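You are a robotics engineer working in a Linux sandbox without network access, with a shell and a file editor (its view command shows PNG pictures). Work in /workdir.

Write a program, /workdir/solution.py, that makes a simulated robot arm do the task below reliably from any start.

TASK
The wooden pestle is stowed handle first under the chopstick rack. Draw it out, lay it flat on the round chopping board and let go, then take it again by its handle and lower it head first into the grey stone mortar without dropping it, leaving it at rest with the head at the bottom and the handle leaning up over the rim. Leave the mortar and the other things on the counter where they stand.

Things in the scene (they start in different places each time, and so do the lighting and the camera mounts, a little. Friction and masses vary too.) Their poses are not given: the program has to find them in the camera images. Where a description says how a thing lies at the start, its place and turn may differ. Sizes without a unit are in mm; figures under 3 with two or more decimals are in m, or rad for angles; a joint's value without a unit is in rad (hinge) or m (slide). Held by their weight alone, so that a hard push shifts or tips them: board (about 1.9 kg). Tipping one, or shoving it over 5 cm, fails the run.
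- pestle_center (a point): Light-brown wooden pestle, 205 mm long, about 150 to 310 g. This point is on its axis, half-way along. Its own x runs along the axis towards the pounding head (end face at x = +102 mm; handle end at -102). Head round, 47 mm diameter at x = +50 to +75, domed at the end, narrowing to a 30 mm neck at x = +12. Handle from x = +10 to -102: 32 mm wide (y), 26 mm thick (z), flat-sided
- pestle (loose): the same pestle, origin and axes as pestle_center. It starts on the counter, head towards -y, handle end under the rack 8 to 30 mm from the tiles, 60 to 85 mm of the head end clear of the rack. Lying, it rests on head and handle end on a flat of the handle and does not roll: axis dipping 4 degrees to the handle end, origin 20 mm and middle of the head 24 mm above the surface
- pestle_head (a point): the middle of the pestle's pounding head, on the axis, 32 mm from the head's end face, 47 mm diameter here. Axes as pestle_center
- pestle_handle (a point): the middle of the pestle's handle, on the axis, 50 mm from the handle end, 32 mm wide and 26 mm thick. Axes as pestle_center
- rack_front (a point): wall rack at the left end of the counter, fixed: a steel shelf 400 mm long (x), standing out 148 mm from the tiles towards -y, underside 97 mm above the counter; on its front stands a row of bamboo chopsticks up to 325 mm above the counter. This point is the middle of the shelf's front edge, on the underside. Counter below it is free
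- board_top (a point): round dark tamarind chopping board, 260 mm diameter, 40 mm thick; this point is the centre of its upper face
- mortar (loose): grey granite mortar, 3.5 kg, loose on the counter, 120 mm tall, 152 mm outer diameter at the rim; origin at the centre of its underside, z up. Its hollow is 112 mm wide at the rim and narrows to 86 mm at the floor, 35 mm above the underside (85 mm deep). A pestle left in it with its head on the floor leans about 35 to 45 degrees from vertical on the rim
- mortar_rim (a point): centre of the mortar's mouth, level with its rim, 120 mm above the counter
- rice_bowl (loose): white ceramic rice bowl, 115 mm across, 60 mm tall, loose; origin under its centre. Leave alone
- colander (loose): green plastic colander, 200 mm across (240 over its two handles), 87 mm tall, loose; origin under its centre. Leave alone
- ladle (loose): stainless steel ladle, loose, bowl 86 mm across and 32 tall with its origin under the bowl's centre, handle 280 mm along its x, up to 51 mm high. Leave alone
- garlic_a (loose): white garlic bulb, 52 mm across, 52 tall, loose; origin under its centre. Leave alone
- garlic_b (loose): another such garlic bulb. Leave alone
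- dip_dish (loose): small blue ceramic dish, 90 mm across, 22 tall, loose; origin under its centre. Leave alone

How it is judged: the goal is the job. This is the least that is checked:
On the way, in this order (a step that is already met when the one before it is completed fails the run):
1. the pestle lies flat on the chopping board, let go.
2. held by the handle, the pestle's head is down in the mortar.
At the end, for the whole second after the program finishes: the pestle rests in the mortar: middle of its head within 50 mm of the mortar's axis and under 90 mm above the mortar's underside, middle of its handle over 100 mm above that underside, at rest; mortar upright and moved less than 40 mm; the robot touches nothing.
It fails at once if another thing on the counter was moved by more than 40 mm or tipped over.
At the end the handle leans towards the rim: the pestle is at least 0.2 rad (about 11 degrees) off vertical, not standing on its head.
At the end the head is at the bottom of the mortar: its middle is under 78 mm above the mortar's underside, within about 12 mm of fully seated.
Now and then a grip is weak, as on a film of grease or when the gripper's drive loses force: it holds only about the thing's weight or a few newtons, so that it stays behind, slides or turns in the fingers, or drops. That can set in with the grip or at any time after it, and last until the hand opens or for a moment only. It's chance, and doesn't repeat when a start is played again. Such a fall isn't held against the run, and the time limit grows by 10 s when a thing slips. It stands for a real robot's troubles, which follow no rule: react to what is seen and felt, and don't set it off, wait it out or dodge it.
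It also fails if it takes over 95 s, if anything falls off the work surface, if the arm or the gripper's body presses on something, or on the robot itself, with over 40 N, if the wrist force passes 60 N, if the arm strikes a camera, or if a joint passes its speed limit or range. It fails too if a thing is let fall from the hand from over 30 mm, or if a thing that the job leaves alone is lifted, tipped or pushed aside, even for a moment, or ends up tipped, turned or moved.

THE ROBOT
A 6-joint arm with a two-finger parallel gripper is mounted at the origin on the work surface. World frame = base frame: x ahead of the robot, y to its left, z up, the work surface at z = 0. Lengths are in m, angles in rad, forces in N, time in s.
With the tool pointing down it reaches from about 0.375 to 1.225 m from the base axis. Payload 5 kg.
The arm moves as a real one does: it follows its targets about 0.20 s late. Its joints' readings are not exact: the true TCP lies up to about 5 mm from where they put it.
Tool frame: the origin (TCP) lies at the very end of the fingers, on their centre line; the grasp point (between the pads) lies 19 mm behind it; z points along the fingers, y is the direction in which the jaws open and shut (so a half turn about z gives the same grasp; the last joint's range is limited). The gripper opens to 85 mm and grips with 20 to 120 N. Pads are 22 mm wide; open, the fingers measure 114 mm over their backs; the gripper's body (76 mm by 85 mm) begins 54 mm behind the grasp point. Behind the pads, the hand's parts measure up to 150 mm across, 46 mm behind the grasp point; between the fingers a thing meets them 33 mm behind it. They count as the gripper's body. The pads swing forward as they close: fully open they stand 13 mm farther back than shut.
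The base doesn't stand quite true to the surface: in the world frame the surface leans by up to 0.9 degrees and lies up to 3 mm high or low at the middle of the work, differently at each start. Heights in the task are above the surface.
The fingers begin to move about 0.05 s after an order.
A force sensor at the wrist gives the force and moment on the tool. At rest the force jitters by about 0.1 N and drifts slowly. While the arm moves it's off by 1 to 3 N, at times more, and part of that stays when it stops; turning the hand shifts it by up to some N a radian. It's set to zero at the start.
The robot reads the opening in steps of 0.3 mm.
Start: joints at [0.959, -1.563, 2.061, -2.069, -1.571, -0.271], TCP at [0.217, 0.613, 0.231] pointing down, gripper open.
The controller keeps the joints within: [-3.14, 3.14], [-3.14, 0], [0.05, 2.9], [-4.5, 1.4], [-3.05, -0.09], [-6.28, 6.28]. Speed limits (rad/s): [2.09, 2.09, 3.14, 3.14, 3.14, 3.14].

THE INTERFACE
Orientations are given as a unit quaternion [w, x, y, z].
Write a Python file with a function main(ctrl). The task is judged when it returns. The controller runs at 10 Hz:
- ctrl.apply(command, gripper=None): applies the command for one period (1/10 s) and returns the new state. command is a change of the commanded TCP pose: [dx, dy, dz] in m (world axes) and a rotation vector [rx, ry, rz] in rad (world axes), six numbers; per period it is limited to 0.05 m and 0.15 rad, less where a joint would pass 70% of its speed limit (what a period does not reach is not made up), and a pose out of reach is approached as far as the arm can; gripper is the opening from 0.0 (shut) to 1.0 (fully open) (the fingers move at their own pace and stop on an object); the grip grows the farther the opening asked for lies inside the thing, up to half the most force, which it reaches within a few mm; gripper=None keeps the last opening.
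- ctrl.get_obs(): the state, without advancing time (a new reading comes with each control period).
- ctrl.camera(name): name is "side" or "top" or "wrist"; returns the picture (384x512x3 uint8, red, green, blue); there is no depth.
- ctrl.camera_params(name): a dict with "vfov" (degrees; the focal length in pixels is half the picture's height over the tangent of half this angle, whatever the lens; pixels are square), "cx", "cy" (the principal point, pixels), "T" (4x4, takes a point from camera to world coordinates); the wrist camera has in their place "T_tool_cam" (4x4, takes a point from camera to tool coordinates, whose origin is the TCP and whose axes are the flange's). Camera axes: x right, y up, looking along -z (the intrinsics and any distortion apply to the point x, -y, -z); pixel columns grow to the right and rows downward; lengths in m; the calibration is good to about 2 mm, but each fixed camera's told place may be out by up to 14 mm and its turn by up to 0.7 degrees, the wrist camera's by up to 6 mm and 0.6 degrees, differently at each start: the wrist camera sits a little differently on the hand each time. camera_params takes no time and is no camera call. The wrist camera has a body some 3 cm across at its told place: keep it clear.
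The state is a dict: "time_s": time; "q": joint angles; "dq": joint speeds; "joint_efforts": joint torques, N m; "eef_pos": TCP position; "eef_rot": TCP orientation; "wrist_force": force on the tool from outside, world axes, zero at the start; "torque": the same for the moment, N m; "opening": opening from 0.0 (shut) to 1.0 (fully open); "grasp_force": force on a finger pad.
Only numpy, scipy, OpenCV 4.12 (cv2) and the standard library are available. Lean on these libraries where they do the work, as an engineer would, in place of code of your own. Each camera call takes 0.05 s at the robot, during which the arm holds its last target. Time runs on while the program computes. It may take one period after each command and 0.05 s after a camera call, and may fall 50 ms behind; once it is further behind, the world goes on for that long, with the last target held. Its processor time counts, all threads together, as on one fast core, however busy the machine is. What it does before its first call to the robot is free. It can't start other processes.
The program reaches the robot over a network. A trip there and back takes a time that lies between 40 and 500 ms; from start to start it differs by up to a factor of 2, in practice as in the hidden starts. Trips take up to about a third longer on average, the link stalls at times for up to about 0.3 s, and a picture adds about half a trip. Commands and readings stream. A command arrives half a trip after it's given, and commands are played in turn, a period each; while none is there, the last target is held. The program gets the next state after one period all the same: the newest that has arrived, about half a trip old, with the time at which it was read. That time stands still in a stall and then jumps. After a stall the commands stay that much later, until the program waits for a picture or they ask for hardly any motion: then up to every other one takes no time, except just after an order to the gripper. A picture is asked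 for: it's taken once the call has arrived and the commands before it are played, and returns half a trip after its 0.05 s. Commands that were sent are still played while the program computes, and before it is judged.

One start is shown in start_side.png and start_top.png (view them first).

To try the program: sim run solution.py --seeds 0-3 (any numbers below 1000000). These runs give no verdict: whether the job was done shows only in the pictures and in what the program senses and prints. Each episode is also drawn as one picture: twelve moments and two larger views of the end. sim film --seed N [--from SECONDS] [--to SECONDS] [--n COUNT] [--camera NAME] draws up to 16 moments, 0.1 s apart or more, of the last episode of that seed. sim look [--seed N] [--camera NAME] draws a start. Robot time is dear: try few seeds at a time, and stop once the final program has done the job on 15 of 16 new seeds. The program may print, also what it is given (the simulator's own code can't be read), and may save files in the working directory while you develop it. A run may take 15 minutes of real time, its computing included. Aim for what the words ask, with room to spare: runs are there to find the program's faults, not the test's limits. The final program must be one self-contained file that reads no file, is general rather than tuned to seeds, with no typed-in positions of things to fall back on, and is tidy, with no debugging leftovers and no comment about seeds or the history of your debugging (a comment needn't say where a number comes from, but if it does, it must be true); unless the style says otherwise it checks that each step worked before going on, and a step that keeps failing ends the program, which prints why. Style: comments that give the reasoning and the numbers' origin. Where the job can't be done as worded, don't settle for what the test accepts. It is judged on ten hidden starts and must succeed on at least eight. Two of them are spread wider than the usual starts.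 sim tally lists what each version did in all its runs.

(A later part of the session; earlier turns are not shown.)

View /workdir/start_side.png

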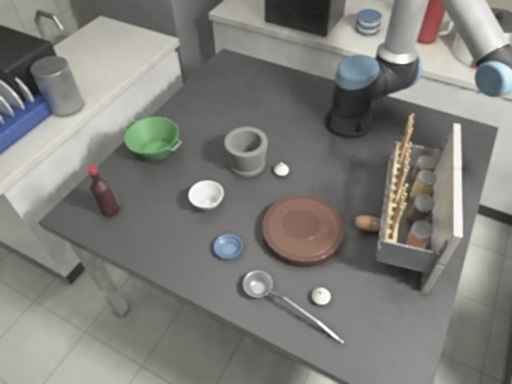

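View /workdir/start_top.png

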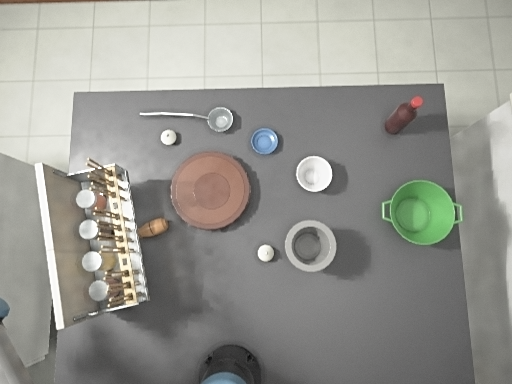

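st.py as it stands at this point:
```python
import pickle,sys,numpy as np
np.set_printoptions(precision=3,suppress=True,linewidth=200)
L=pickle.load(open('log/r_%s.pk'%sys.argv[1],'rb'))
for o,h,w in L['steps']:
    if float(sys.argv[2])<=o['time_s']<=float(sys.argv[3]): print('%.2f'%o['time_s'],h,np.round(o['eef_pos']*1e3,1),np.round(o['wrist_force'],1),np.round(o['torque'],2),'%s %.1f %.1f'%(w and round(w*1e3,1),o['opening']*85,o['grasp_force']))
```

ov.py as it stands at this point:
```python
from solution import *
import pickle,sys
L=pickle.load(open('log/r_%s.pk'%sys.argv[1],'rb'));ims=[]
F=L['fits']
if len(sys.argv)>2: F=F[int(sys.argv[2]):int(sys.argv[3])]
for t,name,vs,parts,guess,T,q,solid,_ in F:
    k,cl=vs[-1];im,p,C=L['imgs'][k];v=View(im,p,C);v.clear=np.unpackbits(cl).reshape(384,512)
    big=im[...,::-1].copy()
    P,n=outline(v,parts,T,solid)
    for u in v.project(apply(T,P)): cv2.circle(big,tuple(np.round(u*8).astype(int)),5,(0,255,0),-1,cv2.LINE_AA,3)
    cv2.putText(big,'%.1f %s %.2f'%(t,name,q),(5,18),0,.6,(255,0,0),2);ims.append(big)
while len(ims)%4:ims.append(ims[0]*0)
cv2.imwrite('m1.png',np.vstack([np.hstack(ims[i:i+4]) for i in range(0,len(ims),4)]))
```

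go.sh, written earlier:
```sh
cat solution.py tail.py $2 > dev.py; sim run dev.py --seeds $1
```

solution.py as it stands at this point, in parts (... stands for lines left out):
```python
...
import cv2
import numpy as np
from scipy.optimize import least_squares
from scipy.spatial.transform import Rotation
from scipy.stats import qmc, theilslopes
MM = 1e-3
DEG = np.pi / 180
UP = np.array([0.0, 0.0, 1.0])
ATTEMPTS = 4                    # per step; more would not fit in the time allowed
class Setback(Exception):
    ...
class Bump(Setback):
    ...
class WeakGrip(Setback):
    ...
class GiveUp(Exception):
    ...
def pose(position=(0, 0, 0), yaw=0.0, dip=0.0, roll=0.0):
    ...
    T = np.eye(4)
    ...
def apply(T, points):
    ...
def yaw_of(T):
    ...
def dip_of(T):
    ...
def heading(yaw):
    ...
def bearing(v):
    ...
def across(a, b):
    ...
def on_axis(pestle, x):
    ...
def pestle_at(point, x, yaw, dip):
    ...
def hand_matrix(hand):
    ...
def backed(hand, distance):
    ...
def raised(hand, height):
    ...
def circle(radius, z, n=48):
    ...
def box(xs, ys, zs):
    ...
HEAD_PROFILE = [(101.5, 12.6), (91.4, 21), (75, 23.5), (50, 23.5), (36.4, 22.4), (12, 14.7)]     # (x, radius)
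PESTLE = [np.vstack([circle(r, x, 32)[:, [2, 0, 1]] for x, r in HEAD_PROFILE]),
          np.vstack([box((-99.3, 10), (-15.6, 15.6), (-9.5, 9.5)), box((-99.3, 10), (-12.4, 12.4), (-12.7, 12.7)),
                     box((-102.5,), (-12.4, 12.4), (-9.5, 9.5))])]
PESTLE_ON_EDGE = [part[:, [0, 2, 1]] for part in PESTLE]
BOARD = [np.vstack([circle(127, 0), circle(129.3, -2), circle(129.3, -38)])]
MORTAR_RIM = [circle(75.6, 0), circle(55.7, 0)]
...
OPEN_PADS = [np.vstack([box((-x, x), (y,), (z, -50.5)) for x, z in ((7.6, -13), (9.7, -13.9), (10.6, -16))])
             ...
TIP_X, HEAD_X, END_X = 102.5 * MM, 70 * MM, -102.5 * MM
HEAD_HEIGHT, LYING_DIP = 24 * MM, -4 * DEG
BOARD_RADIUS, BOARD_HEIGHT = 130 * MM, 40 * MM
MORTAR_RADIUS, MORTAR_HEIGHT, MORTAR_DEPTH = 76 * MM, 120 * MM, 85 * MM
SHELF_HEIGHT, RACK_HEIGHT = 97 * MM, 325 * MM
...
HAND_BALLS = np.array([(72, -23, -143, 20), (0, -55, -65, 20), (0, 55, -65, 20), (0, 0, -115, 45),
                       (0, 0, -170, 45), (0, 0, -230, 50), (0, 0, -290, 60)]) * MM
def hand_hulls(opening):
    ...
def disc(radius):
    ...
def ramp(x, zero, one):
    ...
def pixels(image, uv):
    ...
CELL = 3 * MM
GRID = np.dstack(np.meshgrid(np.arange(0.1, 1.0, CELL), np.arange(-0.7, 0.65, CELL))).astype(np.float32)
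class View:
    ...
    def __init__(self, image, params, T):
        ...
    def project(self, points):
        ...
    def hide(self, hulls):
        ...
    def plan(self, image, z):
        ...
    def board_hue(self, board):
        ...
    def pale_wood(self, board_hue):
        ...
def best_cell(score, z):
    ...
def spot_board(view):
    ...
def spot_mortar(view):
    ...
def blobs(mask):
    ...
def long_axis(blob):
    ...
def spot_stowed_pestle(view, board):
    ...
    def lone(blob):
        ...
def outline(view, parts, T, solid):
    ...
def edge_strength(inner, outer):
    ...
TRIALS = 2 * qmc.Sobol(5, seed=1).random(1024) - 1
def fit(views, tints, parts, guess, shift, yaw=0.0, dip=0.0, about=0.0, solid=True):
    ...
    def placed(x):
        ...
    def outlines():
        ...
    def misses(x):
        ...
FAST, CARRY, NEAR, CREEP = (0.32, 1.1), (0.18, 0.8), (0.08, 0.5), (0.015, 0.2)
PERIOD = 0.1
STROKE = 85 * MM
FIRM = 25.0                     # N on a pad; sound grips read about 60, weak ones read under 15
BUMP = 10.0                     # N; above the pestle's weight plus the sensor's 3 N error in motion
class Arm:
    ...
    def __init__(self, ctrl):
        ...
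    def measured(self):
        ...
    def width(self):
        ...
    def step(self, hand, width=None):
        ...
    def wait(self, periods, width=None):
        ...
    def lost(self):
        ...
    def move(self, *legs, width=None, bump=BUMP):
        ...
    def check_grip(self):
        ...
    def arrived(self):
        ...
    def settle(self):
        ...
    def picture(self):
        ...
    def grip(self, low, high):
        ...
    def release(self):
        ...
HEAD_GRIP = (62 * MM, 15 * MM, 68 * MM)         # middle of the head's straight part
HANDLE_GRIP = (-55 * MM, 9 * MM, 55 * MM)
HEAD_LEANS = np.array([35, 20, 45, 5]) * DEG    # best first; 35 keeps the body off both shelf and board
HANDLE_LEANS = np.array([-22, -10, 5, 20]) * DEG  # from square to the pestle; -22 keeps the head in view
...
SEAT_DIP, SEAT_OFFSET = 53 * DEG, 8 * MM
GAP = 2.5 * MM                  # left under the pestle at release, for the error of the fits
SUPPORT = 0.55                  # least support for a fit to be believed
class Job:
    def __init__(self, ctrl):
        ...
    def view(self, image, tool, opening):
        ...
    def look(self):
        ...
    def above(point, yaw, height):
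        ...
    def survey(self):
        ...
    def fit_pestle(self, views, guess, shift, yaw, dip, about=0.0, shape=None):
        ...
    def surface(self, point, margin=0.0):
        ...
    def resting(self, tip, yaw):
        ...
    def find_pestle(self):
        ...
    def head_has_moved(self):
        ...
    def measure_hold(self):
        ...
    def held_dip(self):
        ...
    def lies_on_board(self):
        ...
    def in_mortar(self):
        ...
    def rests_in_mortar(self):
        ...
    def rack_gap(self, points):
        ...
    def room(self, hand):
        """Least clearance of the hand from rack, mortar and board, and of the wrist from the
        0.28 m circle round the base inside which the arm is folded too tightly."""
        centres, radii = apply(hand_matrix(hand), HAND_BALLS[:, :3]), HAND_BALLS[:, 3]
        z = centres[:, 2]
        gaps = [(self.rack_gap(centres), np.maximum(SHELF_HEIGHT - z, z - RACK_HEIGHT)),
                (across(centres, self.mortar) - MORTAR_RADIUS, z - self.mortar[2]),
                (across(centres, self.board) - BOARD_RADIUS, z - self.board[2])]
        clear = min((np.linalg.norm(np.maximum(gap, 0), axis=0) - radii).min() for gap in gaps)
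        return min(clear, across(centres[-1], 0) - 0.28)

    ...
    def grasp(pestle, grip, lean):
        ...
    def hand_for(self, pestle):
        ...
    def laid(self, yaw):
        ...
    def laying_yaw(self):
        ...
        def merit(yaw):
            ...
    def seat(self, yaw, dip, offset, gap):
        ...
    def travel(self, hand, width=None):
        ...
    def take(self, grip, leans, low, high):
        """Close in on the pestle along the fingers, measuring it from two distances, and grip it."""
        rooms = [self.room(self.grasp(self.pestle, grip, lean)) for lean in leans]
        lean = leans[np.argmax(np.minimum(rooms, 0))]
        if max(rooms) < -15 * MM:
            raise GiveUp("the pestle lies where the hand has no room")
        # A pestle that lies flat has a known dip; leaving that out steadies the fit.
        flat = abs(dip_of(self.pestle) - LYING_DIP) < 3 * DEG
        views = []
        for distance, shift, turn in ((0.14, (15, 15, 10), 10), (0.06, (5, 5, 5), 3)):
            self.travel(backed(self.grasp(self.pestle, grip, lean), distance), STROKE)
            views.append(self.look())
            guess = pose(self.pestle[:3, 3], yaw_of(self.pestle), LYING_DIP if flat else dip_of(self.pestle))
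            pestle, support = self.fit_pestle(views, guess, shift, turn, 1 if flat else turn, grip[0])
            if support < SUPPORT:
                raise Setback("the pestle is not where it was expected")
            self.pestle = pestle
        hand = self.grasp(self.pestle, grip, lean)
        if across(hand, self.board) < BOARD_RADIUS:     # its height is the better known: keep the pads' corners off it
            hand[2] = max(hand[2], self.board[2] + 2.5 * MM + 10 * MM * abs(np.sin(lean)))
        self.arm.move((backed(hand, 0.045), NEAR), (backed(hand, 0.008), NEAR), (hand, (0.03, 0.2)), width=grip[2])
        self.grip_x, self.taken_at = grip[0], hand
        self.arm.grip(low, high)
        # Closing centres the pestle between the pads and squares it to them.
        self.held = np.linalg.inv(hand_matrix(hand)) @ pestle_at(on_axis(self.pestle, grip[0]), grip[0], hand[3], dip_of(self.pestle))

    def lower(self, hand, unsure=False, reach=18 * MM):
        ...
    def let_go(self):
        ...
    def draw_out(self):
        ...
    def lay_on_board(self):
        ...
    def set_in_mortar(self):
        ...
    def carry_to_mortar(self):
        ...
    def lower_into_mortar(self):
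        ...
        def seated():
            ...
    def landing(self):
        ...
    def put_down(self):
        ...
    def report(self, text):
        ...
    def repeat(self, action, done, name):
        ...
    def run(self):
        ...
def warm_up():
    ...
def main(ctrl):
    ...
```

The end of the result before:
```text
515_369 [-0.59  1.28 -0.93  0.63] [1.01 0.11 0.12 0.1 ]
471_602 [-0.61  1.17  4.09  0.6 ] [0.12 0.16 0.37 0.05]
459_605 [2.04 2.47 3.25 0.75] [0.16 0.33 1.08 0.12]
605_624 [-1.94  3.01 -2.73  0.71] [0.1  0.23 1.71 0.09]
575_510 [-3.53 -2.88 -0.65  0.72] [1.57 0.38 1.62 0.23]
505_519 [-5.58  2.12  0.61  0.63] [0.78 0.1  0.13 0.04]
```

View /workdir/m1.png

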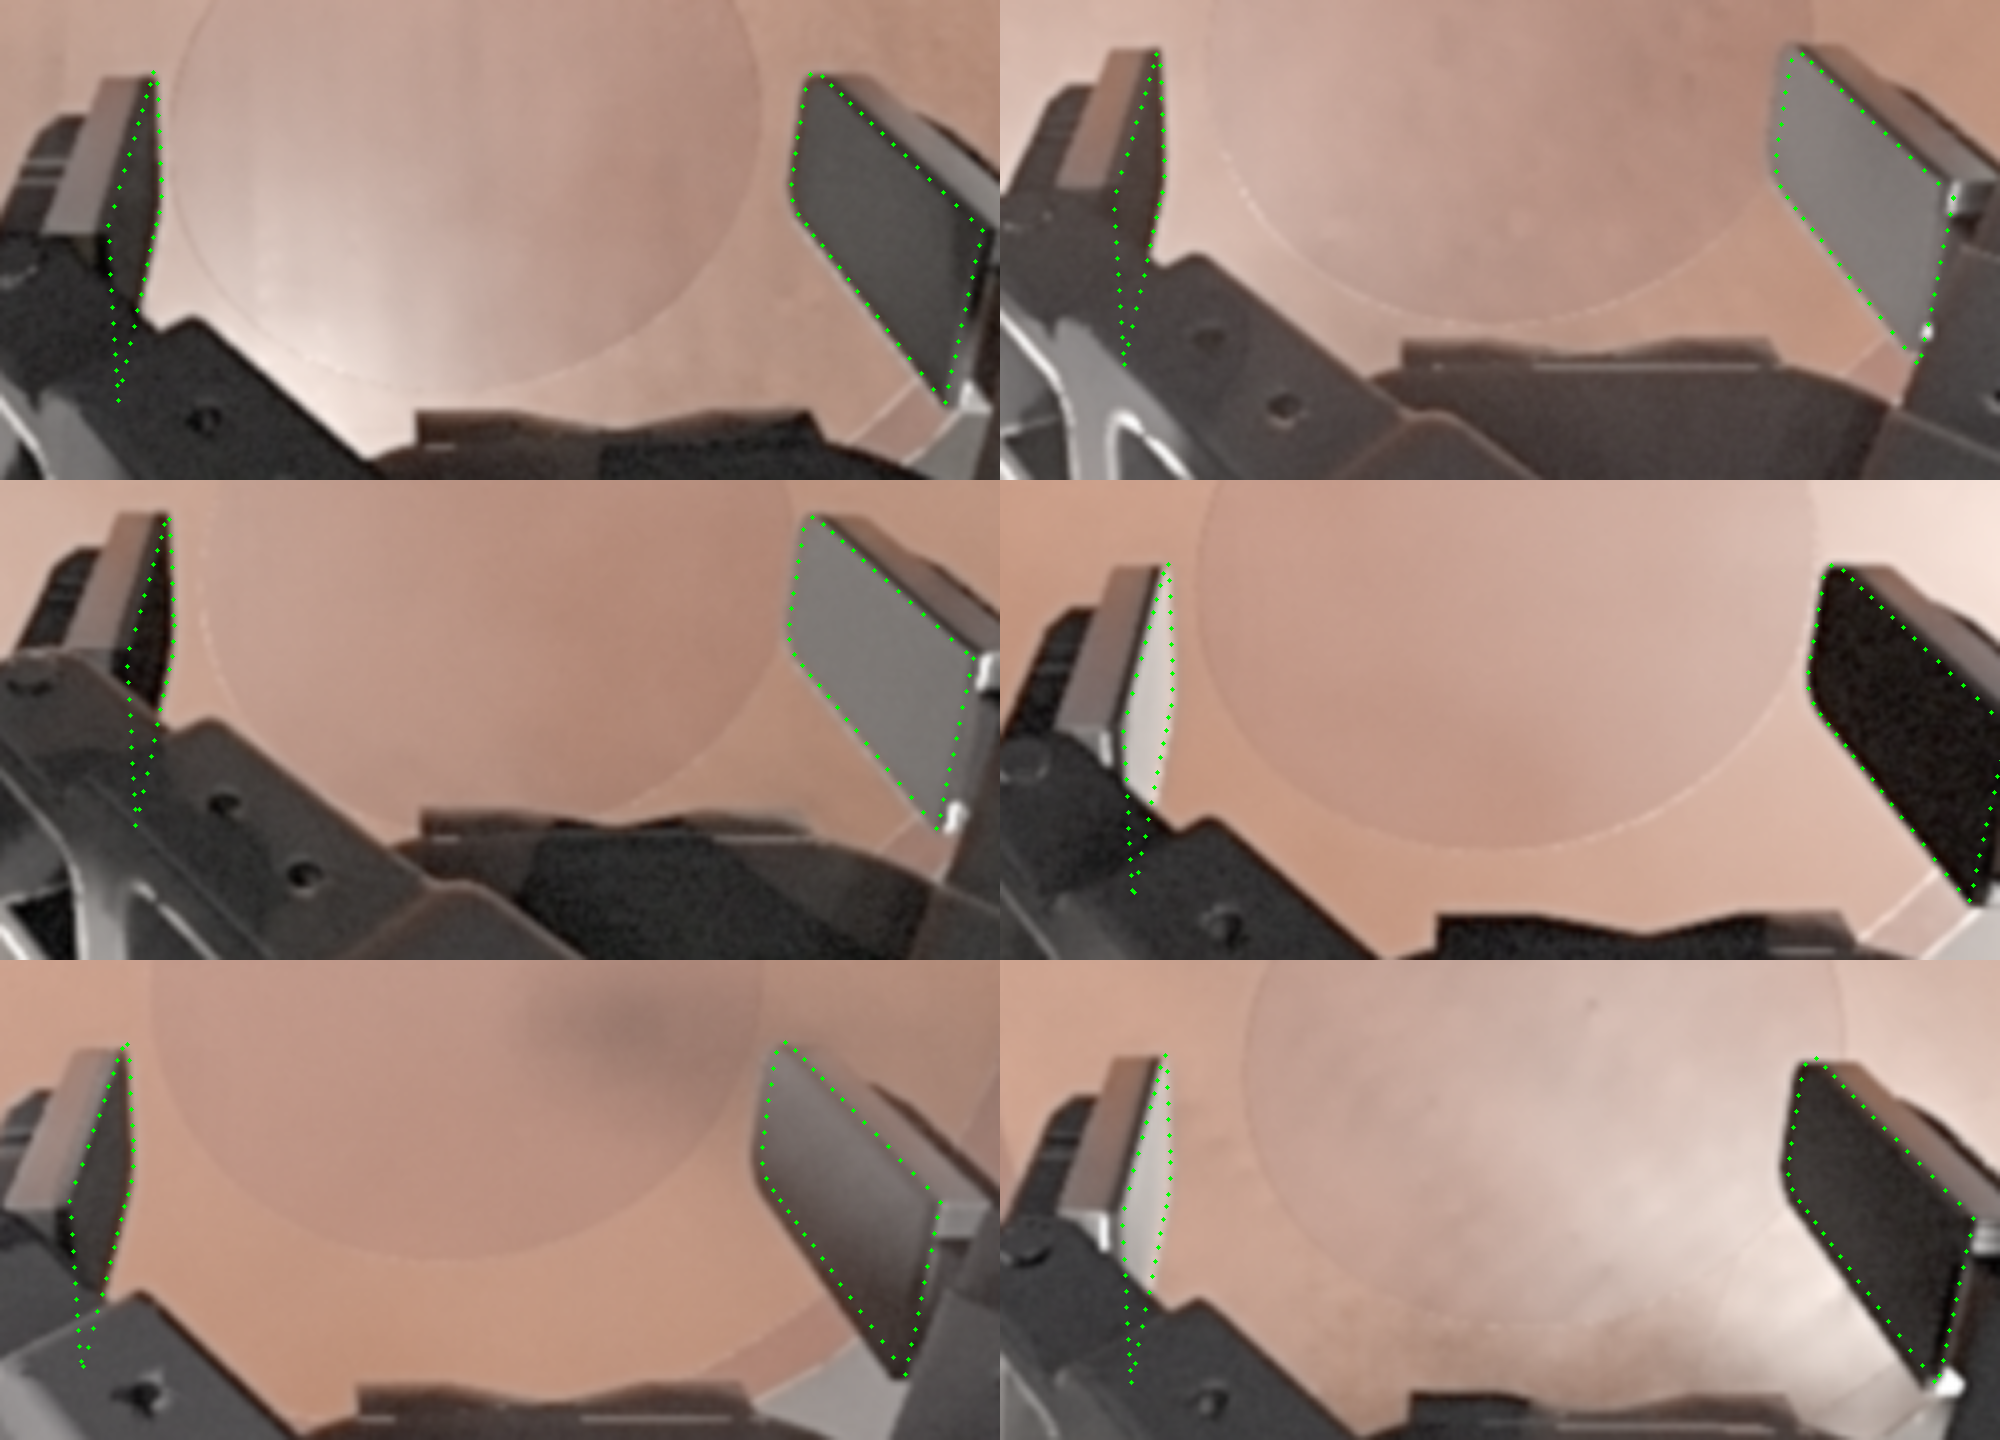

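```bash
cd /workdir; sh go.sh 7-10
```

```text
seed 7: stopped at 10.98 s: the program stopped with an error, or used up its computing time (10.98 s, 0.26 s of it while the program computed)
  peaks (forces smoothed over 0.04 s; joint_speed as a share of its limit): {'wrist_N': 1.97, 'joint_speed': 0.38}
  printed:
    Traceback (most recent call last):
      File "/workdir/dev.py", line 1018, in main
        try:_main(ctrl)
            ~~~~~^^^^^^
      File "/workdir/dev.py", line 984, in main
        Job(ctrl).run()
        ~~~~~~~~~~~~~^^
      File "/workdir/dev.py", line 967, in run
        self.repeat(self.lay_on_board, self.lies_on_board, "flat on the board")
        ~~~~~~~~~~~^^^^^^^^^^^^^^^^^^^^^^^^^^^^^^^^^^^^^^^^^^^^^^^^^^^^^^^^^^^^
      File "/workdir/dev.py", line 955, in repeat
        action()
        ~~~~~~^^
      File "/workdir/dev.py", line 819, in lay_on_board
        self.take(HEAD_GRIP, HEAD_LEANS, 40 * MM, 53 * MM)
        ~~~~~~~~~^^^^^^^^^^^^^^^^^^^^^^^^^^^^^^^^^^^^^^^^^
      File "/workdir/dev.py", line 766, in take
        if across(hand, self.board) < BOARD_RADIUS:     # its height is the better known: keep the pads' corners off it
           ~~~~~~^^^^^^^^^^^^^^^^^^
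      File "/workdir/dev.py", line 72, in across
        return np.linalg.norm((a - b)[..., :2], axis=-1)
                               ~~^~~
    ValueError: operands could not be broadcast together with shapes (5,) (3,) 
      7.3 survey p=[-1.7 -0.7 -0.1] yaw 0.1 dip -0.0 q=0.74 d=[-1.7 -0.7 -0.1] ddip -0.0
      7.3 survey p=[458.8 -41.3  43.2] yaw 0.0 dip -0.0 q=0.93 d=[1.8 4.7 3.2] ddip -0.0
      7.3 survey p=[ 517.8 -322.9  122.1] yaw 0.0 dip -0.0 q=0.99 d=[ 2.  -8.6 -1.1] ddip -0.0
      log 458_517 hue 18.497345
      9.3 take p=[566.7 369.   30.9] yaw -108.8 dip -3.4 q=0.97 d=[ 0.2  5.7 10.2] ddip 0.6
      10.5 take p=[567.1 369.7  29.2] yaw -108.9 dip -2.9 q=0.96 d=[-1.   0.1 -2.8] ddip 1.1
seed 8: stopped at 10.76 s: the program stopped with an error, or used up its computing time (10.76 s, 0.25 s of it while the program computed)
  peaks (forces smoothed over 0.04 s; joint_speed as a share of its limit): {'wrist_N': 2.23, 'joint_speed': 0.34}
  printed:
    Traceback (most recent call last):
      File "/workdir/dev.py", line 1018, in main
        try:_main(ctrl)
            ~~~~~^^^^^^
      File "/workdir/dev.py", line 984, in main
        Job(ctrl).run()
        ~~~~~~~~~~~~~^^
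      File "/workdir/dev.py", line 967, in run
        self.repeat(self.lay_on_board, self.lies_on_board, "flat on the board")
        ~~~~~~~~~~~^^^^^^^^^^^^^^^^^^^^^^^^^^^^^^^^^^^^^^^^^^^^^^^^^^^^^^^^^^^^
      File "/workdir/dev.py", line 955, in repeat
        action()
        ~~~~~~^^
      File "/workdir/dev.py", line 819, in lay_on_board
        self.take(HEAD_GRIP, HEAD_LEANS, 40 * MM, 53 * MM)
        ~~~~~~~~~^^^^^^^^^^^^^^^^^^^^^^^^^^^^^^^^^^^^^^^^^
      File "/workdir/dev.py", line 766, in take
        if across(hand, self.board) < BOARD_RADIUS:     # its height is the better known: keep the pads' corners off it
           ~~~~~~^^^^^^^^^^^^^^^^^^
      File "/workdir/dev.py", line 72, in across
        return np.linalg.norm((a - b)[..., :2], axis=-1)
                               ~~^~~
    ValueError: operands could not be broadcast together with shapes (5,) (3,) 
      7.2 survey p=[-3.7 -1.2  0.1] yaw 0.3 dip -0.0 q=0.75 d=[-3.7 -1.2  0.1] ddip -0.0
      7.2 survey p=[522.3 -39.5  44.3] yaw 0.0 dip -0.0 q=0.89 d=[-0.7  6.5  4.3] ddip -0.0
      7.2 survey p=[ 557.4 -289.6  122.5] yaw 0.0 dip -0.0 q=0.95 d=[ 2.  -4.1 -1.8] ddip -0.0
      log 522_557 hue 18.435442
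      9.2 take p=[521.4 354.8  23. ] yaw -97.6 dip -2.9 q=0.92 d=[-2.3 -0.9  0.8] ddip 1.1
      10.3 take p=[522.1 356.3  20.7] yaw -97.8 dip -2.8 q=0.93 d=[-1.7  0.3 -3.6] ddip 1.2
seed 9: stopped at 11.35 s: the program stopped with an error, or used up its computing time (11.35 s, 0.34 s of it while the program computed)
  peaks (forces smoothed over 0.04 s; joint_speed as a share of its limit): {'wrist_N': 1.97, 'joint_speed': 0.34}
  printed:
    Traceback (most recent call last):
      File "/workdir/dev.py", line 1018, in main
        try:_main(ctrl)
            ~~~~~^^^^^^
      File "/workdir/dev.py", line 984, in main
        Job(ctrl).run()
        ~~~~~~~~~~~~~^^
      File "/workdir/dev.py", line 967, in run
        self.repeat(self.lay_on_board, self.lies_on_board, "flat on the board")
        ~~~~~~~~~~~^^^^^^^^^^^^^^^^^^^^^^^^^^^^^^^^^^^^^^^^^^^^^^^^^^^^^^^^^^^^
      File "/workdir/dev.py", line 955, in repeat
        action()
        ~~~~~~^^
      File "/workdir/dev.py", line 819, in lay_on_board
        self.take(HEAD_GRIP, HEAD_LEANS, 40 * MM, 53 * MM)
        ~~~~~~~~~^^^^^^^^^^^^^^^^^^^^^^^^^^^^^^^^^^^^^^^^^
      File "/workdir/dev.py", line 766, in take
        if across(hand, self.board) < BOARD_RADIUS:     # its height is the better known: keep the pads' corners off it
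           ~~~~~~^^^^^^^^^^^^^^^^^^
      File "/workdir/dev.py", line 72, in across
        return np.linalg.norm((a - b)[..., :2], axis=-1)
                               ~~^~~
    ValueError: operands could not be broadcast together with shapes (5,) (3,) 
      7.9 survey p=[-2.2  3.5 -0.1] yaw 0.1 dip -0.0 q=0.75 d=[-2.2  3.5 -0.1] ddip -0.0
      7.9 survey p=[639.8 -18.8  41.9] yaw 0.0 dip -0.0 q=0.82 d=[-9.2 -2.8  1.9] ddip -0.0
      7.9 survey p=[ 319.  -311.2  127.3] yaw 0.0 dip -0.0 q=1.00 d=[ -2.8 -10.4   5.4] ddip -0.0
      log 639_319 hue 18.634348
      9.8 take p=[608.1 304.5  17.1] yaw -97.9 dip -4.7 q=0.97 d=[-0.  -1.8 -0.8] ddip -0.7
      10.9 take p=[608.4 305.5  15.9] yaw -97.9 dip -4.7 q=0.96 d=[-1.1  0.2 -0.4] ddip -0.7
seed 10: stopped at 10.57 s: the program stopped with an error, or used up its computing time (10.57 s, 0.27 s of it while the program computed)
  peaks (forces smoothed over 0.04 s; joint_speed as a share of its limit): {'wrist_N': 1.95, 'joint_speed': 0.36}
  printed:
    Traceback (most recent call last):
      File "/workdir/dev.py", line 1018, in main
        try:_main(ctrl)
            ~~~~~^^^^^^
      File "/workdir/dev.py", line 984, in main
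        Job(ctrl).run()
        ~~~~~~~~~~~~~^^
      File "/workdir/dev.py", line 967, in run
        self.repeat(self.lay_on_board, self.lies_on_board, "flat on the board")
        ~~~~~~~~~~~^^^^^^^^^^^^^^^^^^^^^^^^^^^^^^^^^^^^^^^^^^^^^^^^^^^^^^^^^^^^
      File "/workdir/dev.py", line 955, in repeat
        action()
        ~~~~~~^^
      File "/workdir/dev.py", line 819, in lay_on_board
        self.take(HEAD_GRIP, HEAD_LEANS, 40 * MM, 53 * MM)
        ~~~~~~~~~^^^^^^^^^^^^^^^^^^^^^^^^^^^^^^^^^^^^^^^^^
      File "/workdir/dev.py", line 766, in take
        if across(hand, self.board) < BOARD_RADIUS:     # its height is the better known: keep the pads' corners off it
           ~~~~~~^^^^^^^^^^^^^^^^^^
      File "/workdir/dev.py", line 72, in across
        return np.linalg.norm((a - b)[..., :2], axis=-1)
                               ~~^~~
    ValueError: operands could not be broadcast together with shapes (5,) (3,) 
      6.9 survey p=[-4.3 -3.8  2.7] yaw -0.1 dip -0.0 q=0.63 d=[-4.3 -3.8  2.7] ddip -0.0
      6.9 survey p=[463.1  40.7  43.5] yaw 0.0 dip -0.0 q=0.92 d=[ 3.1 -0.3  3.5] ddip -0.0
      6.9 survey p=[ 389.  -238.4  124.4] yaw 0.0 dip -0.0 q=0.99 d=[-2.1 -6.1  0.9] ddip -0.0
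      log 463_389 hue 19.394978
      8.8 take p=[495.1 304.6  24.8] yaw -70.3 dip -3.4 q=0.94 d=[-2.  -1.7  3.9] ddip 0.6
      10.0 take p=[495.  304.2  23.9] yaw -70.5 dip -3.6 q=0.96 d=[ 0.3 -0.3 -1.3] ddip 0.4
seed 7 drawn, picture: /workdir/pics/film_17_7.png
seed 8 drawn, picture: /workdir/pics/film_17_8.png
seed 9 drawn, picture: /workdir/pics/film_17_9.png
seed 10 drawn, picture: /workdir/pics/film_17_10.png
4 run
```

```bash
cd /workdir; sed -i 's/return np.linalg.norm((a - b)\[..., :2\], axis=-1)/return np.linalg.norm(a[..., :2] - b[..., :2], axis=-1)/; s/across(centres\[-1\], 0) - 0.28/np.linalg.norm(centres[-1, :2]) - 0.28/; s/(0.14, (15, 15, 10), 10)/(0.14, (15, 15, 12), 10)/' solution.py; wc -l solution.py; grep -n "def " solution.py | awk '{print $3}' | cut -d'(' -f1 | sort | uniq -d
cat > mock.py <<'E'
import solution as S,pickle,sys,io,contextlib,collections,traceback
from solution import *
L=pickle.load(open('log/r_605_624.pk','rb'));J=L['job'];P0=L['fits'][4][5]
class C:
    def __init__(s,r):
        s.r=r;s.T=hand_matrix(np.r_[.55,0,.1,-1.8,0]);s.t=0;s.w=.085;s.cmd=.085;s.obj=.0445;s.f=0;s.weak=0;s.F=np.zeros(3)
    def get_obs(s): return dict(time_s=s.t,dq=np.zeros(6),eef_pos=s.T[:3,3].copy(),eef_rot=Rotation.from_matrix(s.T[:3,:3]).as_quat(scalar_first=True),opening=s.w/.085,grasp_force=s.f,wrist_force=s.F)
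    def apply(s,c,g):
        assert np.linalg.norm(c[:3])<.0501 and np.linalg.norm(c[3:])<.1501,c
        s.T[:3,3]+=c[:3];s.T[:3,:3]=Rotation.from_rotvec(c[3:]).as_matrix()@s.T[:3,:3];s.t+=.1
        if g is not None:s.cmd=g*.085
        if s.cmd>.05:s.weak=0
        if s.f>0 and s.r.random()<.01:s.weak=s.r.integers(1,3)
        s.w=max(s.cmd,0 if s.weak==2 else s.obj);s.f=0 if s.cmd>s.obj+.001 or s.weak==2 else (5 if s.weak else 60)
        s.F=np.array([0,0,25.*(s.f>0 and s.r.random()<.003)]);return s.get_obs()
    def camera(s,n):return None
    def camera_params(s,n):return L['imgs'][1][1]
class M(Job):
    def survey(s):s.board,s.mortar,s.rack_front,s.rack_normal,s.pestle=J['board'],J['mortar'],J['front'],J['normal'],P0
    def look(s):s.arm.picture()
    def fit_pestle(s,v,g,shift,yaw,dip,about=0,shape=None):
        r=s.ctrl.r;k=1 if r.random()<.1 else .05
        return g@pose(np.multiply(shift,MM)*r.uniform(-k,k,3),0,dip*DEG*r.uniform(-k,k)),r.choice([.3,.7,.95],p=[.04,.06,.9])
    def find_pestle(s):
        s.travel(s.above(s.pestle[:3,3]*[1,1,0],s.arm.hand[3],.25),STROKE);s.pestle=s.resting(on_axis(s.pestle,TIP_X),yaw_of(s.pestle))
    def take(s,g,*a):s.ctrl.obj=.0445 if g is HEAD_GRIP else .031;Job.take(s,g,*a)
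res=collections.Counter()
for k in range(300):
    try:
        with contextlib.redirect_stdout(io.StringIO()):M(C(np.random.default_rng(k))).run()
        res['ok']+=1
    except (GiveUp,Setback) as e:res[repr(e)[:80]]+=1
    except Exception as e:
        res[repr(e)[:60]]+=1
        if res[repr(e)[:60]]==1:traceback.print_exc()
print(res)
E
python3 mock.py
```

```text
987 solution.py

__init__
Counter({'ok': 269, "GiveUp('after 4 attempts the pestle is not flat on the board')": 11, "GiveUp('after 4 attempts the pestle is not resting in the mortar')": 9, "GiveUp('the pestle lies where the hand has no room')": 9, "GiveUp('there is no safe place for the pestle, which is still in the hand')": 2})
```

```bash
cd /workdir; sh go.sh 7-10 | grep -v " survey p"
```

```text
seed 7: ran (24.53 s, 0.28 s of it while the program computed)
  peaks (forces smoothed over 0.04 s; joint_speed as a share of its limit): {'wrist_N': 48.06, 'joint_speed': 0.38}
  printed:
      log 458_517 hue 18.571877
      9.3 take p=[566.7 368.9  31. ] yaw -108.8 dip -3.3 q=0.97 d=[ 0.2  5.7 10.2] ddip 0.7
      10.4 take p=[567.2 369.7  29.3] yaw -108.9 dip -2.9 q=0.96 d=[-1.   0.1 -2.9] ddip 1.1
      15.7 head_has_moved p=[516.3 219.3 102.7] yaw -108.9 dip -16.3 q=1.00 d=[ 0.2  0.6 -0.5] ddip 0.7
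      18.3 head_has_moved p=[458.5 -41.9 111. ] yaw -108.9 dip -4.7 q=0.83 d=[ 0.3 -0.1 -5.6] ddip -0.7
    Stopped: the arm does not reach its target.
seed 8: ran (41.7 s, 0.35 s of it while the program computed)
  peaks (forces smoothed over 0.04 s; joint_speed as a share of its limit): {'wrist_N': 8.91, 'joint_speed': 0.37}
  printed:
      log 522_557 hue 18.436691
      9.1 take p=[521.5 354.7  23.1] yaw -97.6 dip -2.9 q=0.97 d=[-2.2 -0.8  1. ] ddip 1.1
      10.3 take p=[522.1 356.4  20.7] yaw -97.8 dip -2.7 q=0.95 d=[-1.9  0.2 -3.8] ddip 1.3
      15.6 head_has_moved p=[500.  192.9  93.7] yaw -97.8 dip -17.9 q=0.77 d=[1.6 0.3 0.6] ddip -0.9
      18.1 head_has_moved p=[522.  -39.7 115.6] yaw -117.8 dip -5.8 q=0.79 d=[ 0.  -0.  -0.8] ddip -1.8
      23.2 lay_on_board p=[522.1 -40.2  64.6] yaw -117.5 dip -5.0 q=0.99 d=[0.7 0.1 1.1] ddip -1.0
    23.6 s: the pestle is flat on the board.
      24.7 take p=[522.9 -38.9  65.4] yaw -117.7 dip -3.6 q=0.98 d=[-1.5  0.3  1.3] ddip 0.4
      25.9 take p=[522.8 -39.5  63.3] yaw -117.7 dip -4.2 q=0.97 d=[ 0.4  0.1 -2.3] ddip -0.2
      29.1 measure_hold p=[523.5 -38.7  89.6] yaw -117.7 dip -4.1 q=0.97 d=[-1.   0.4  1.5] ddip 0.1
      33.4 measure_hold p=[ 526.4 -273.4  253.4] yaw -27.5 dip 52.6 q=0.91 d=[ 0.4  0.1 -1.6] ddip -0.4
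      35.2 measure_hold p=[ 527.  -273.8  154.3] yaw -27.4 dip 52.8 q=0.95 d=[-0.5 -0.   0.2] ddip -0.2
      39.8 set_in_mortar p=[ 531.9 -276.3  123.5] yaw -26.6 dip 45.6 q=0.95 d=[2.4 0.8 8.9] ddip -2.4
    40.2 s: the pestle is resting in the mortar.
seed 9: ran (41.51 s, 0.53 s of it while the program computed)
  peaks (forces smoothed over 0.04 s; joint_speed as a share of its limit): {'wrist_N': 6.26, 'joint_speed': 0.34}
  printed:
      log 639_319 hue 18.658066
      9.7 take p=[608.1 304.5  17. ] yaw -98.0 dip -4.7 q=0.97 d=[-0.1 -1.8 -1. ] ddip -0.7
      10.8 take p=[608.4 305.3  15.9] yaw -97.9 dip -4.8 q=0.96 d=[-0.9  0.2 -0.2] ddip -0.8
      15.8 head_has_moved p=[586.8 145.1  90.4] yaw -97.9 dip -19.0 q=0.98 d=[1.4 0.8 0.7] ddip -2.0
      17.9 head_has_moved p=[640.7 -20.  114.3] yaw -78.0 dip -6.2 q=0.93 d=[1.3 0.7 0.6] ddip -2.2
      22.8 lay_on_board p=[641.6 -20.   62.8] yaw -78.3 dip -5.4 q=1.00 d=[1.5 1.4 1.6] ddip -1.4
    23.1 s: the pestle is flat on the board.
      24.3 take p=[642.2 -19.1  64.7] yaw -78.3 dip -3.9 q=0.99 d=[-0.6  0.9  2.1] ddip 0.1
      25.4 take p=[642.2 -19.3  63.7] yaw -78.3 dip -3.5 q=0.99 d=[ 0.1 -0.  -0.6] ddip 0.5
      28.5 measure_hold p=[642.1 -17.6  87.4] yaw -78.3 dip -4.9 q=0.95 d=[-1.7  0.3 -2.3] ddip -1.4
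      33.2 measure_hold p=[ 283.4 -275.4  252.1] yaw -44.3 dip 60.5 q=0.70 d=[-5.6  0.5 -9. ] ddip 7.5
      33.2 measure_hold p=[ 286.  -277.8  253.2] yaw -44.3 dip 63.5 q=0.94 d=[-16.    0.5  -2.8] ddip 10.5
      33.2 measure_hold p=[ 286.9 -278.6  252.2] yaw -44.3 dip 64.9 q=0.95 d=[-14.    0.7  -1.6] ddip 1.9
      33.2 measure_hold p=[ 287.  -278.6  252.3] yaw -44.3 dip 64.9 q=0.97 d=[-13.8   0.7  -1.7] ddip -8.0
      33.2 measure_hold p=[ 292.8 -283.2  252.5] yaw -44.3 dip 72.5 q=0.62 d=[-14.5   1.5  12.2] ddip -10.5
      33.2 measure_hold p=[ 286.1 -277.5  250.4] yaw -44.3 dip 82.5 q=0.44 d=[-16.5   0.9  11.9] ddip -10.5
      33.2 measure_hold p=[ 286.9 -278.6  252.4] yaw -44.3 dip 64.9 q=0.97 d=[-0.1 -0.  -0.1] ddip -0.1
      35.2 measure_hold p=[ 297.  -289.7  167.8] yaw -44.3 dip 63.8 q=0.98 d=[-1.1 -0.  -1.7] ddip -1.1
      39.7 set_in_mortar p=[ 294.7 -288.3  118.8] yaw -43.9 dip 44.1 q=0.83 d=[ 6.2 -0.2  0.8] ddip -3.9
    40.0 s: the pestle is resting in the mortar.
seed 10: ran (42.18 s, 0.37 s of it while the program computed)
  peaks (forces smoothed over 0.04 s; joint_speed as a share of its limit): {'wrist_N': 8.78, 'joint_speed': 0.53}
  printed:
      log 463_389 hue 19.37054
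      8.7 take p=[495.  305.7  25.2] yaw -70.4 dip -2.5 q=0.94 d=[-2.9 -1.5  5. ] ddip 1.5
      9.9 take p=[494.7 305.1  22.7] yaw -70.4 dip -3.6 q=0.96 d=[ 0.2 -0.4 -2.9] ddip 0.4
      15.0 head_has_moved p=[548.7 151.6  96.7] yaw -70.4 dip -17.3 q=0.77 d=[ 0.7 -0.6  0.1] ddip -0.3
      18.0 head_has_moved p=[462.2  41.  116.1] yaw -140.4 dip -3.8 q=0.81 d=[ 0.4 -0.7 -0. ] ddip 0.3
      23.1 lay_on_board p=[462.4  40.6  64.1] yaw -139.7 dip -5.2 q=1.00 d=[ 0.7 -0.4  3. ] ddip -1.2
    23.5 s: the pestle is flat on the board.
      24.7 take p=[462.3  40.   65.5] yaw -140.0 dip -3.3 q=0.98 d=[0.5 0.7 2.1] ddip 0.7
      25.9 take p=[461.3  39.5  64.3] yaw -140.0 dip -2.9 q=0.99 d=[ 1.  -0.4 -0.3] ddip 1.1
      29.1 measure_hold p=[462.   40.6  89.4] yaw -140.0 dip -3.3 q=0.99 d=[-1.3 -0.3 -0.1] ddip -0.3
      33.9 measure_hold p=[ 360.9 -220.1  254.4] yaw -31.5 dip 53.7 q=0.98 d=[0.  0.5 1.5] ddip 0.7
      35.7 measure_hold p=[ 359.4 -220.   154.3] yaw -31.5 dip 52.0 q=0.97 d=[-0.6 -0.1 -1.3] ddip -1.1
      40.3 set_in_mortar p=[ 363.2 -222.3  123.9] yaw -31.2 dip 48.6 q=0.95 d=[1.3 0.2 3.9] ddip 0.6
    40.7 s: the pestle is resting in the mortar.
seed 7 drawn, picture: /workdir/pics/film_21_7.png
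seed 8 drawn, picture: /workdir/pics/film_21_8.png
seed 9 drawn, picture: /workdir/pics/film_21_9.png
seed 10 drawn, picture: /workdir/pics/film_21_10.png
4 run
```

```bash
cd /workdir; python3 st.py 458_517 15.7 22; echo; python3 st.py 639_319 28.5 33.3 | cut -d']' -f2- | awk 'NR%2'; python3 ov.py 458_517 3 7
```

View /workdir/m1.png

```text
16.24 [ 0.498  0.165  0.107 -1.901  0.383] [498.1 168.2 106.6] [-0.4 -0.5 -1.9] [-0.97  0.34 -0.01] None 44.7 61.2
16.33 [ 0.496  0.159  0.107 -1.901  0.419] [498.1 168.2 106.7] [-0.6 -0.1 -2. ] [-0.97  0.34 -0.01] None 44.7 61.2
16.44 [ 0.494  0.15   0.108 -1.901  0.472] [498.1 168.1 106.7] [-0.2  0.1 -1.8] [-0.92  0.33 -0.  ] None 44.7 61.2
16.54 [ 0.492  0.141  0.109 -1.901  0.525] [497.8 166.9 106.8] [ 0.1  1.  -1.8] [-0.89  0.33 -0.  ] None 44.7 61.2
16.63 [ 0.49   0.129  0.109 -1.901  0.565] [497.2 164.1 106.9] [ 0.2  0.6 -1.6] [-0.94  0.34 -0.  ] None 44.7 61.2
16.73 [ 0.487  0.115  0.109 -1.901  0.588] [495.8 158.7 107.1] [ 0.5  0.5 -1.8] [-1.01  0.35 -0.01] None 44.7 61.2
16.81 [ 0.483  0.098  0.109 -1.901  0.592] [494.6 153.  107.3] [ 0.8  0.3 -1.3] [-1.12  0.39 -0.  ] None 44.7 61.3
16.93 [ 0.479  0.081  0.109 -1.901  0.592] [492.  141.8 107.8] [-0.5  0.2 -1.9] [-1.26  0.45 -0.  ] None 44.7 61.3
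17.03 [ 0.475  0.063  0.109 -1.901  0.592] [489.7 130.5 108.3] [-0.3  0.5 -2.2] [-1.35  0.48 -0.01] None 44.7 61.3
17.13 [ 0.472  0.046  0.109 -1.901  0.592] [486.9 116.8 108.6] [-0.5  0.5 -1.5] [-1.4   0.51 -0.  ] None 44.7 61.2
17.23 [ 0.468  0.028  0.109 -1.901  0.592] [483.7 100.9 108.8] [ 0.  -0.7 -1.1] [-1.44  0.5  -0.  ] None 44.7 61.2
17.33 [ 0.464  0.011  0.109 -1.901  0.592] [480.2  84.1 108.9] [-0.2 -0.2 -1.9] [-1.44  0.51 -0.01] None 44.7 61.2
17.44 [ 0.46  -0.007  0.109 -1.901  0.592] [476.2  65.3 109. ] [-0.4 -0.9 -2.3] [-1.46  0.51 -0.01] None 44.7 61.2
17.53 [ 0.456 -0.025  0.109 -1.901  0.592] [472.7  49.3 109. ] [-0.9  0.5 -2.7] [-1.45  0.52 -0.01] None 44.7 61.2
17.63 [ 0.452 -0.042  0.109 -1.901  0.592] [468.9  31.7 109. ] [-0.1 -0.9 -2.2] [-1.46  0.51 -0.01] None 44.7 61.2
17.73 [ 0.449 -0.06   0.109 -1.901  0.592] [465.1  14.2 109. ] [ 0.  -0.2 -1.8] [-1.45  0.52 -0.  ] None 44.7 61.2
17.83 [ 0.445 -0.076  0.109 -1.901  0.592] [461.3  -3.4 109. ] [ 0.3 -0.7 -3.1] [-1.45  0.51 -0.01] None 44.7 61.2
17.93 [ 0.443 -0.087  0.109 -1.901  0.592] [457.5 -20.9 109.1] [ 0.7  0.5 -0.3] [-1.04  0.39 -0.  ] None 44.5 49.6
18.03 [ 0.442 -0.092  0.109 -1.901  0.592] [453.6 -38.5 109.1] [ 0.5 -0.8 -1.2] [-1.46  0.51 -0.  ] None 44.2 62.5
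18.12 [ 0.442 -0.092  0.109 -1.901  0.592] [450.4 -52.9 109.1] [-0.6 -0.2 -2.2] [-1.46  0.51 -0.01] None 44.2 62.6
18.22 [ 0.442 -0.092  0.109 -1.901  0.592] [447.  -68.8 109.2] [ 0.1 -1.5 -1.2] [-1.52  0.54 -0.  ] None 44.2 62.6
18.33 [ 0.442 -0.092  0.109 -1.901  0.592] [443.9 -82.2 109.2] [-1.4 -1.1 -2.2] [-1.56  0.56 -0.02] None 44.2 62.6
18.82 [ 0.442 -0.092  0.107 -1.901  0.592] [441.5 -91.9 109.2] [-0.4 -0.4 -1.7] [-1.45  0.52  0.  ] None 44.2 62.6
18.91 [ 0.442 -0.092  0.101 -1.901  0.592] [441.5 -92.  109.2] [-0.7 -0.5 -1.7] [-1.45  0.52 -0.  ] None 44.2 62.6
19.01 [ 0.442 -0.092  0.093 -1.901  0.592] [441.5 -92.  109.1] [-0.5 -0.6 -1.6] [-1.44  0.51 -0.01] None 44.2 62.5
19.11 [ 0.442 -0.092  0.085 -1.901  0.592] [441.5 -92.1 108.1] [ 0.1 -0.6 -1.6] [-1.43  0.51 -0.01] None 44.2 62.5
19.21 [ 0.442 -0.092  0.077 -1.901  0.592] [441.5 -92.  105.2] [-0.  -0.4 -2.1] [-1.4   0.51 -0.01] None 44.2 62.5
19.30 [ 0.442 -0.092  0.07  -1.901  0.592] [441.6 -92.1 100.5] [-0.1 -0.6 -1.8] [-1.41  0.51 -0.02] None 44.2 62.5
19.41 [ 0.442 -0.092  0.065 -1.901  0.592] [441.5 -92.1  93. ] [-0.8 -1.2 -1.8] [-1.44  0.51  0.  ] None 44.2 62.6
19.51 [ 0.442 -0.092  0.063 -1.901  0.592] [441.5 -92.1  85.4] [-1.1  0.3 -2.5] [-1.45  0.52 -0.01] None 44.2 62.6
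19.59 [ 0.442 -0.092  0.061 -1.901  0.592] [441.5 -92.1  79.1] [-0.2 -0.3 -2. ] [-1.46  0.52 -0.01] None 44.2 62.6
19.70 [ 0.442 -0.092  0.06  -1.901  0.592] [441.5 -92.   71.9] [-0.1 -0.4 -2.2] [-1.48  0.52 -0.01] None 44.2 62.6
19.81 [ 0.442 -0.092  0.058 -1.901  0.592] [441.5 -92.   66.7] [-0.7 -0.9  0.4] [-0.81  0.35  0.02] None 44.2 62.2
19.90 [ 0.442 -0.092  0.057 -1.901  0.592] [441.6 -92.1  63.9] [-0.8 -0.8  2.3] [-0.42  0.25  0.04] None 44.2 62.0
20.02 [ 0.442 -0.092  0.057 -1.901  0.592] [441.6 -92.1  61.4] [-1.2 -0.8  2.1] [-0.41  0.32  0.13] None 44.2 61.4
20.11 [ 0.442 -0.092  0.057 -1.901  0.592] [441.6 -92.1  59.9] [-0.6 -0.5  2.2] [-0.44  0.24  0.  ] None 44.2 61.5
20.22 [ 0.442 -0.092  0.057 -1.901  0.592] [441.7 -92.1  58.5] [-2.4  0.1 10.5] [0.83 0.31 0.41] None 44.2 62.3
20.31 [ 0.442 -0.092  0.057 -1.901  0.592] [442.  -92.4  58. ] [-5.8  1.8 27.7] [3.83 0.22 1.  ] None 44.2 64.3
20.42 [ 0.442 -0.092  0.057 -1.901  0.592] [442.3 -92.6  57.8] [-6.6  0.9 30.9] [4.09 0.21 1.04] None 44.2 64.7
20.51 [ 0.442 -0.092  0.057 -1.901  0.592] [442.3 -92.8  57.7] [-6.5 -0.3 29.7] [3.58 0.27 0.97] None 44.2 64.8
20.60 [ 0.442 -0.092  0.057 -1.901  0.592] [442.3 -92.7  57.6] [-7.2 -0.3 31.5] [3.86 0.38 1.1 ] None 44.2 65.0
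20.72 [ 0.442 -0.092  0.057 -1.901  0.592] [442.4 -92.8  57.6] [-7.  -0.1 31. ] [3.9  0.3  1.05] None 44.2 65.0
20.82 [ 0.442 -0.092  0.057 -1.901  0.592] [442.4 -92.8  57.6] [-7.1  0.1 31.5] [3.93 0.32 1.07] None 44.2 65.0
20.91 [ 0.442 -0.092  0.057 -1.901  0.592] [442.3 -92.8  57.6] [-7.1 -0.  31.4] [3.94 0.32 1.07] None 44.2 65.0
21.00 [ 0.442 -0.093  0.057 -1.9    0.592] [442.4 -92.8  57.6] [-7.   0.2 31.4] [3.94 0.32 1.07] None 44.2 65.1
21.12 [ 0.442 -0.092  0.057 -1.9    0.592] [442.3 -92.8  57.6] [-7.2 -0.2 31.3] [3.94 0.33 1.06] None 44.2 65.1
21.21 [ 0.442 -0.092  0.057 -1.901  0.592] [442.4 -92.8  57.6] [-7.1 -0.  31.6] [3.94 0.32 1.06] None 44.2 65.1
21.30 [ 0.442 -0.092  0.057 -1.901  0.592] [442.3 -92.7  57.6] [-6.7 -0.4 32.8] [4.07 0.18 1.  ] None 44.2 65.2
21.41 [ 0.442 -0.092  0.057 -1.901  0.592] [442.3 -92.8  57.5] [-1.2 -1.7 28.6] [ 3.07 -1.02  0.05] None 44.2 64.9
21.50 [ 0.442 -0.092  0.057 -1.901  0.592] [442.3 -92.8  57.4] [-2.1 -2.4 33.7] [ 3.65 -1.09  0.14] None 44.2 65.4
21.60 [ 0.442 -0.092  0.057 -1.901  0.592] [442.3 -92.8  57.3] [-2.3 -3.1 36.8] [ 4.   -1.21  0.13] None 44.2 65.7
21.71 [ 0.442 -0.092  0.057 -1.901  0.592] [442.3 -92.8  57.3] [-2.4 -3.1 37.8] [ 4.13 -1.23  0.14] None 44.2 65.8
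21.81 [ 0.442 -0.092  0.057 -1.901  0.592] [442.3 -92.8  57.3] [-2.4 -3.1 38.3] [ 4.18 -1.25  0.14] None 44.2 65.8
21.91 [ 0.442 -0.093  0.057 -1.9    0.592] [442.3 -92.8  57.3] [-2.3 -2.9 38. ] [ 4.19 -1.24  0.15] None 44.2 65.8
22.00 [ 0.442 -0.092  0.057 -1.9    0.592] [442.3 -92.8  57.3] [-2.2 -3.  38.4] [ 4.18 -1.24  0.16] None 44.2 65.8

 [631.8  30.5  77.1] [-0.6 -0.2 -2.3] [1.25 0.28 0.  ] None 30.5 59.4
 [631.8  30.5  77.3] [-0.9 -0.  -2.6] [ 1.29  0.28 -0.  ] None 30.5 59.4
 [631.7  30.5  89. ] [-0.9 -0.5 -3.4] [ 1.32  0.29 -0.01] None 30.5 59.4
 [632.1  30.5 118.5] [-0.3 -1.3 -1.9] [ 1.04  0.22 -0.  ] None 30.5 57.0
 [632.3  30.5 150.5] [-2.  -0.5 -1.4] [ 1.14  0.26 -0.  ] None 30.2 65.5
 [632.4  30.3 184.8] [-0.6 -0.2 -1.9] [ 0.87  0.2  -0.  ] None 30.2 65.5
 [632.4  30.3 216.3] [-0.4  0.8 -1.2] [ 0.63  0.15 -0.01] None 30.2 65.5
 [632.2  30.3 249.1] [ 0.8 -0.3 -2. ] [0.37 0.07 0.01] None 30.2 65.5
 [628.1  26.7 278.9] [-0.3  0.2 -1.7] [ 0.13 -0.09  0.01] None 30.2 65.5
 [609.8  11.9 290.9] [ 0.3 -0.4 -2.7] [-0.05 -0.07  0.02] None 30.2 65.5
 [583.3  -9.5 292.7] [-0.6 -0.5 -1.4] [-0.19 -0.05  0.01] None 30.2 65.5
 [555.5 -32.  293. ] [-0.5 -0.5 -1. ] [-0.28 -0.08  0.02] None 30.2 65.5
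 [527.6 -54.7 292.9] [-1.   0.4 -1.8] [-0.38 -0.12  0.01] None 30.2 65.5
 [500.4 -76.7 292.9] [-1.  -0.2 -1.2] [-0.45 -0.19  0.02] None 30.2 65.5
 [472.9 -99.1 292.9] [-1.   1.2 -2.3] [-0.55 -0.25  0.01] None 30.2 65.5
 [ 446.1 -120.7  292.8] [-1.1 -0.7 -2.3] [-0.62 -0.32  0.  ] None 30.2 65.5
 [ 417.  -144.3  292.8] [-0.6 -0.4 -2.8] [-0.69 -0.39  0.01] None 30.2 65.5
 [ 390.2 -166.   292.8] [-0.9 -0.4 -2. ] [-0.76 -0.48  0.02] None 30.2 65.5
 [ 363.5 -187.7  292.8] [-0.4  0.1 -1.4] [-0.8  -0.56  0.02] None 30.2 65.5
 [ 333.2 -212.2  292.8] [-0.   0.2 -1.8] [-0.84 -0.67  0.03] None 30.2 65.5
 [ 305.3 -234.7  292.8] [ 0.5 -1.1 -2.2] [-0.9  -0.75  0.03] None 30.2 65.5
 [ 281.5 -253.9  292.9] [-0.8 -1.3 -2.6] [-1.   -0.78  0.09] None 30.2 65.5
```

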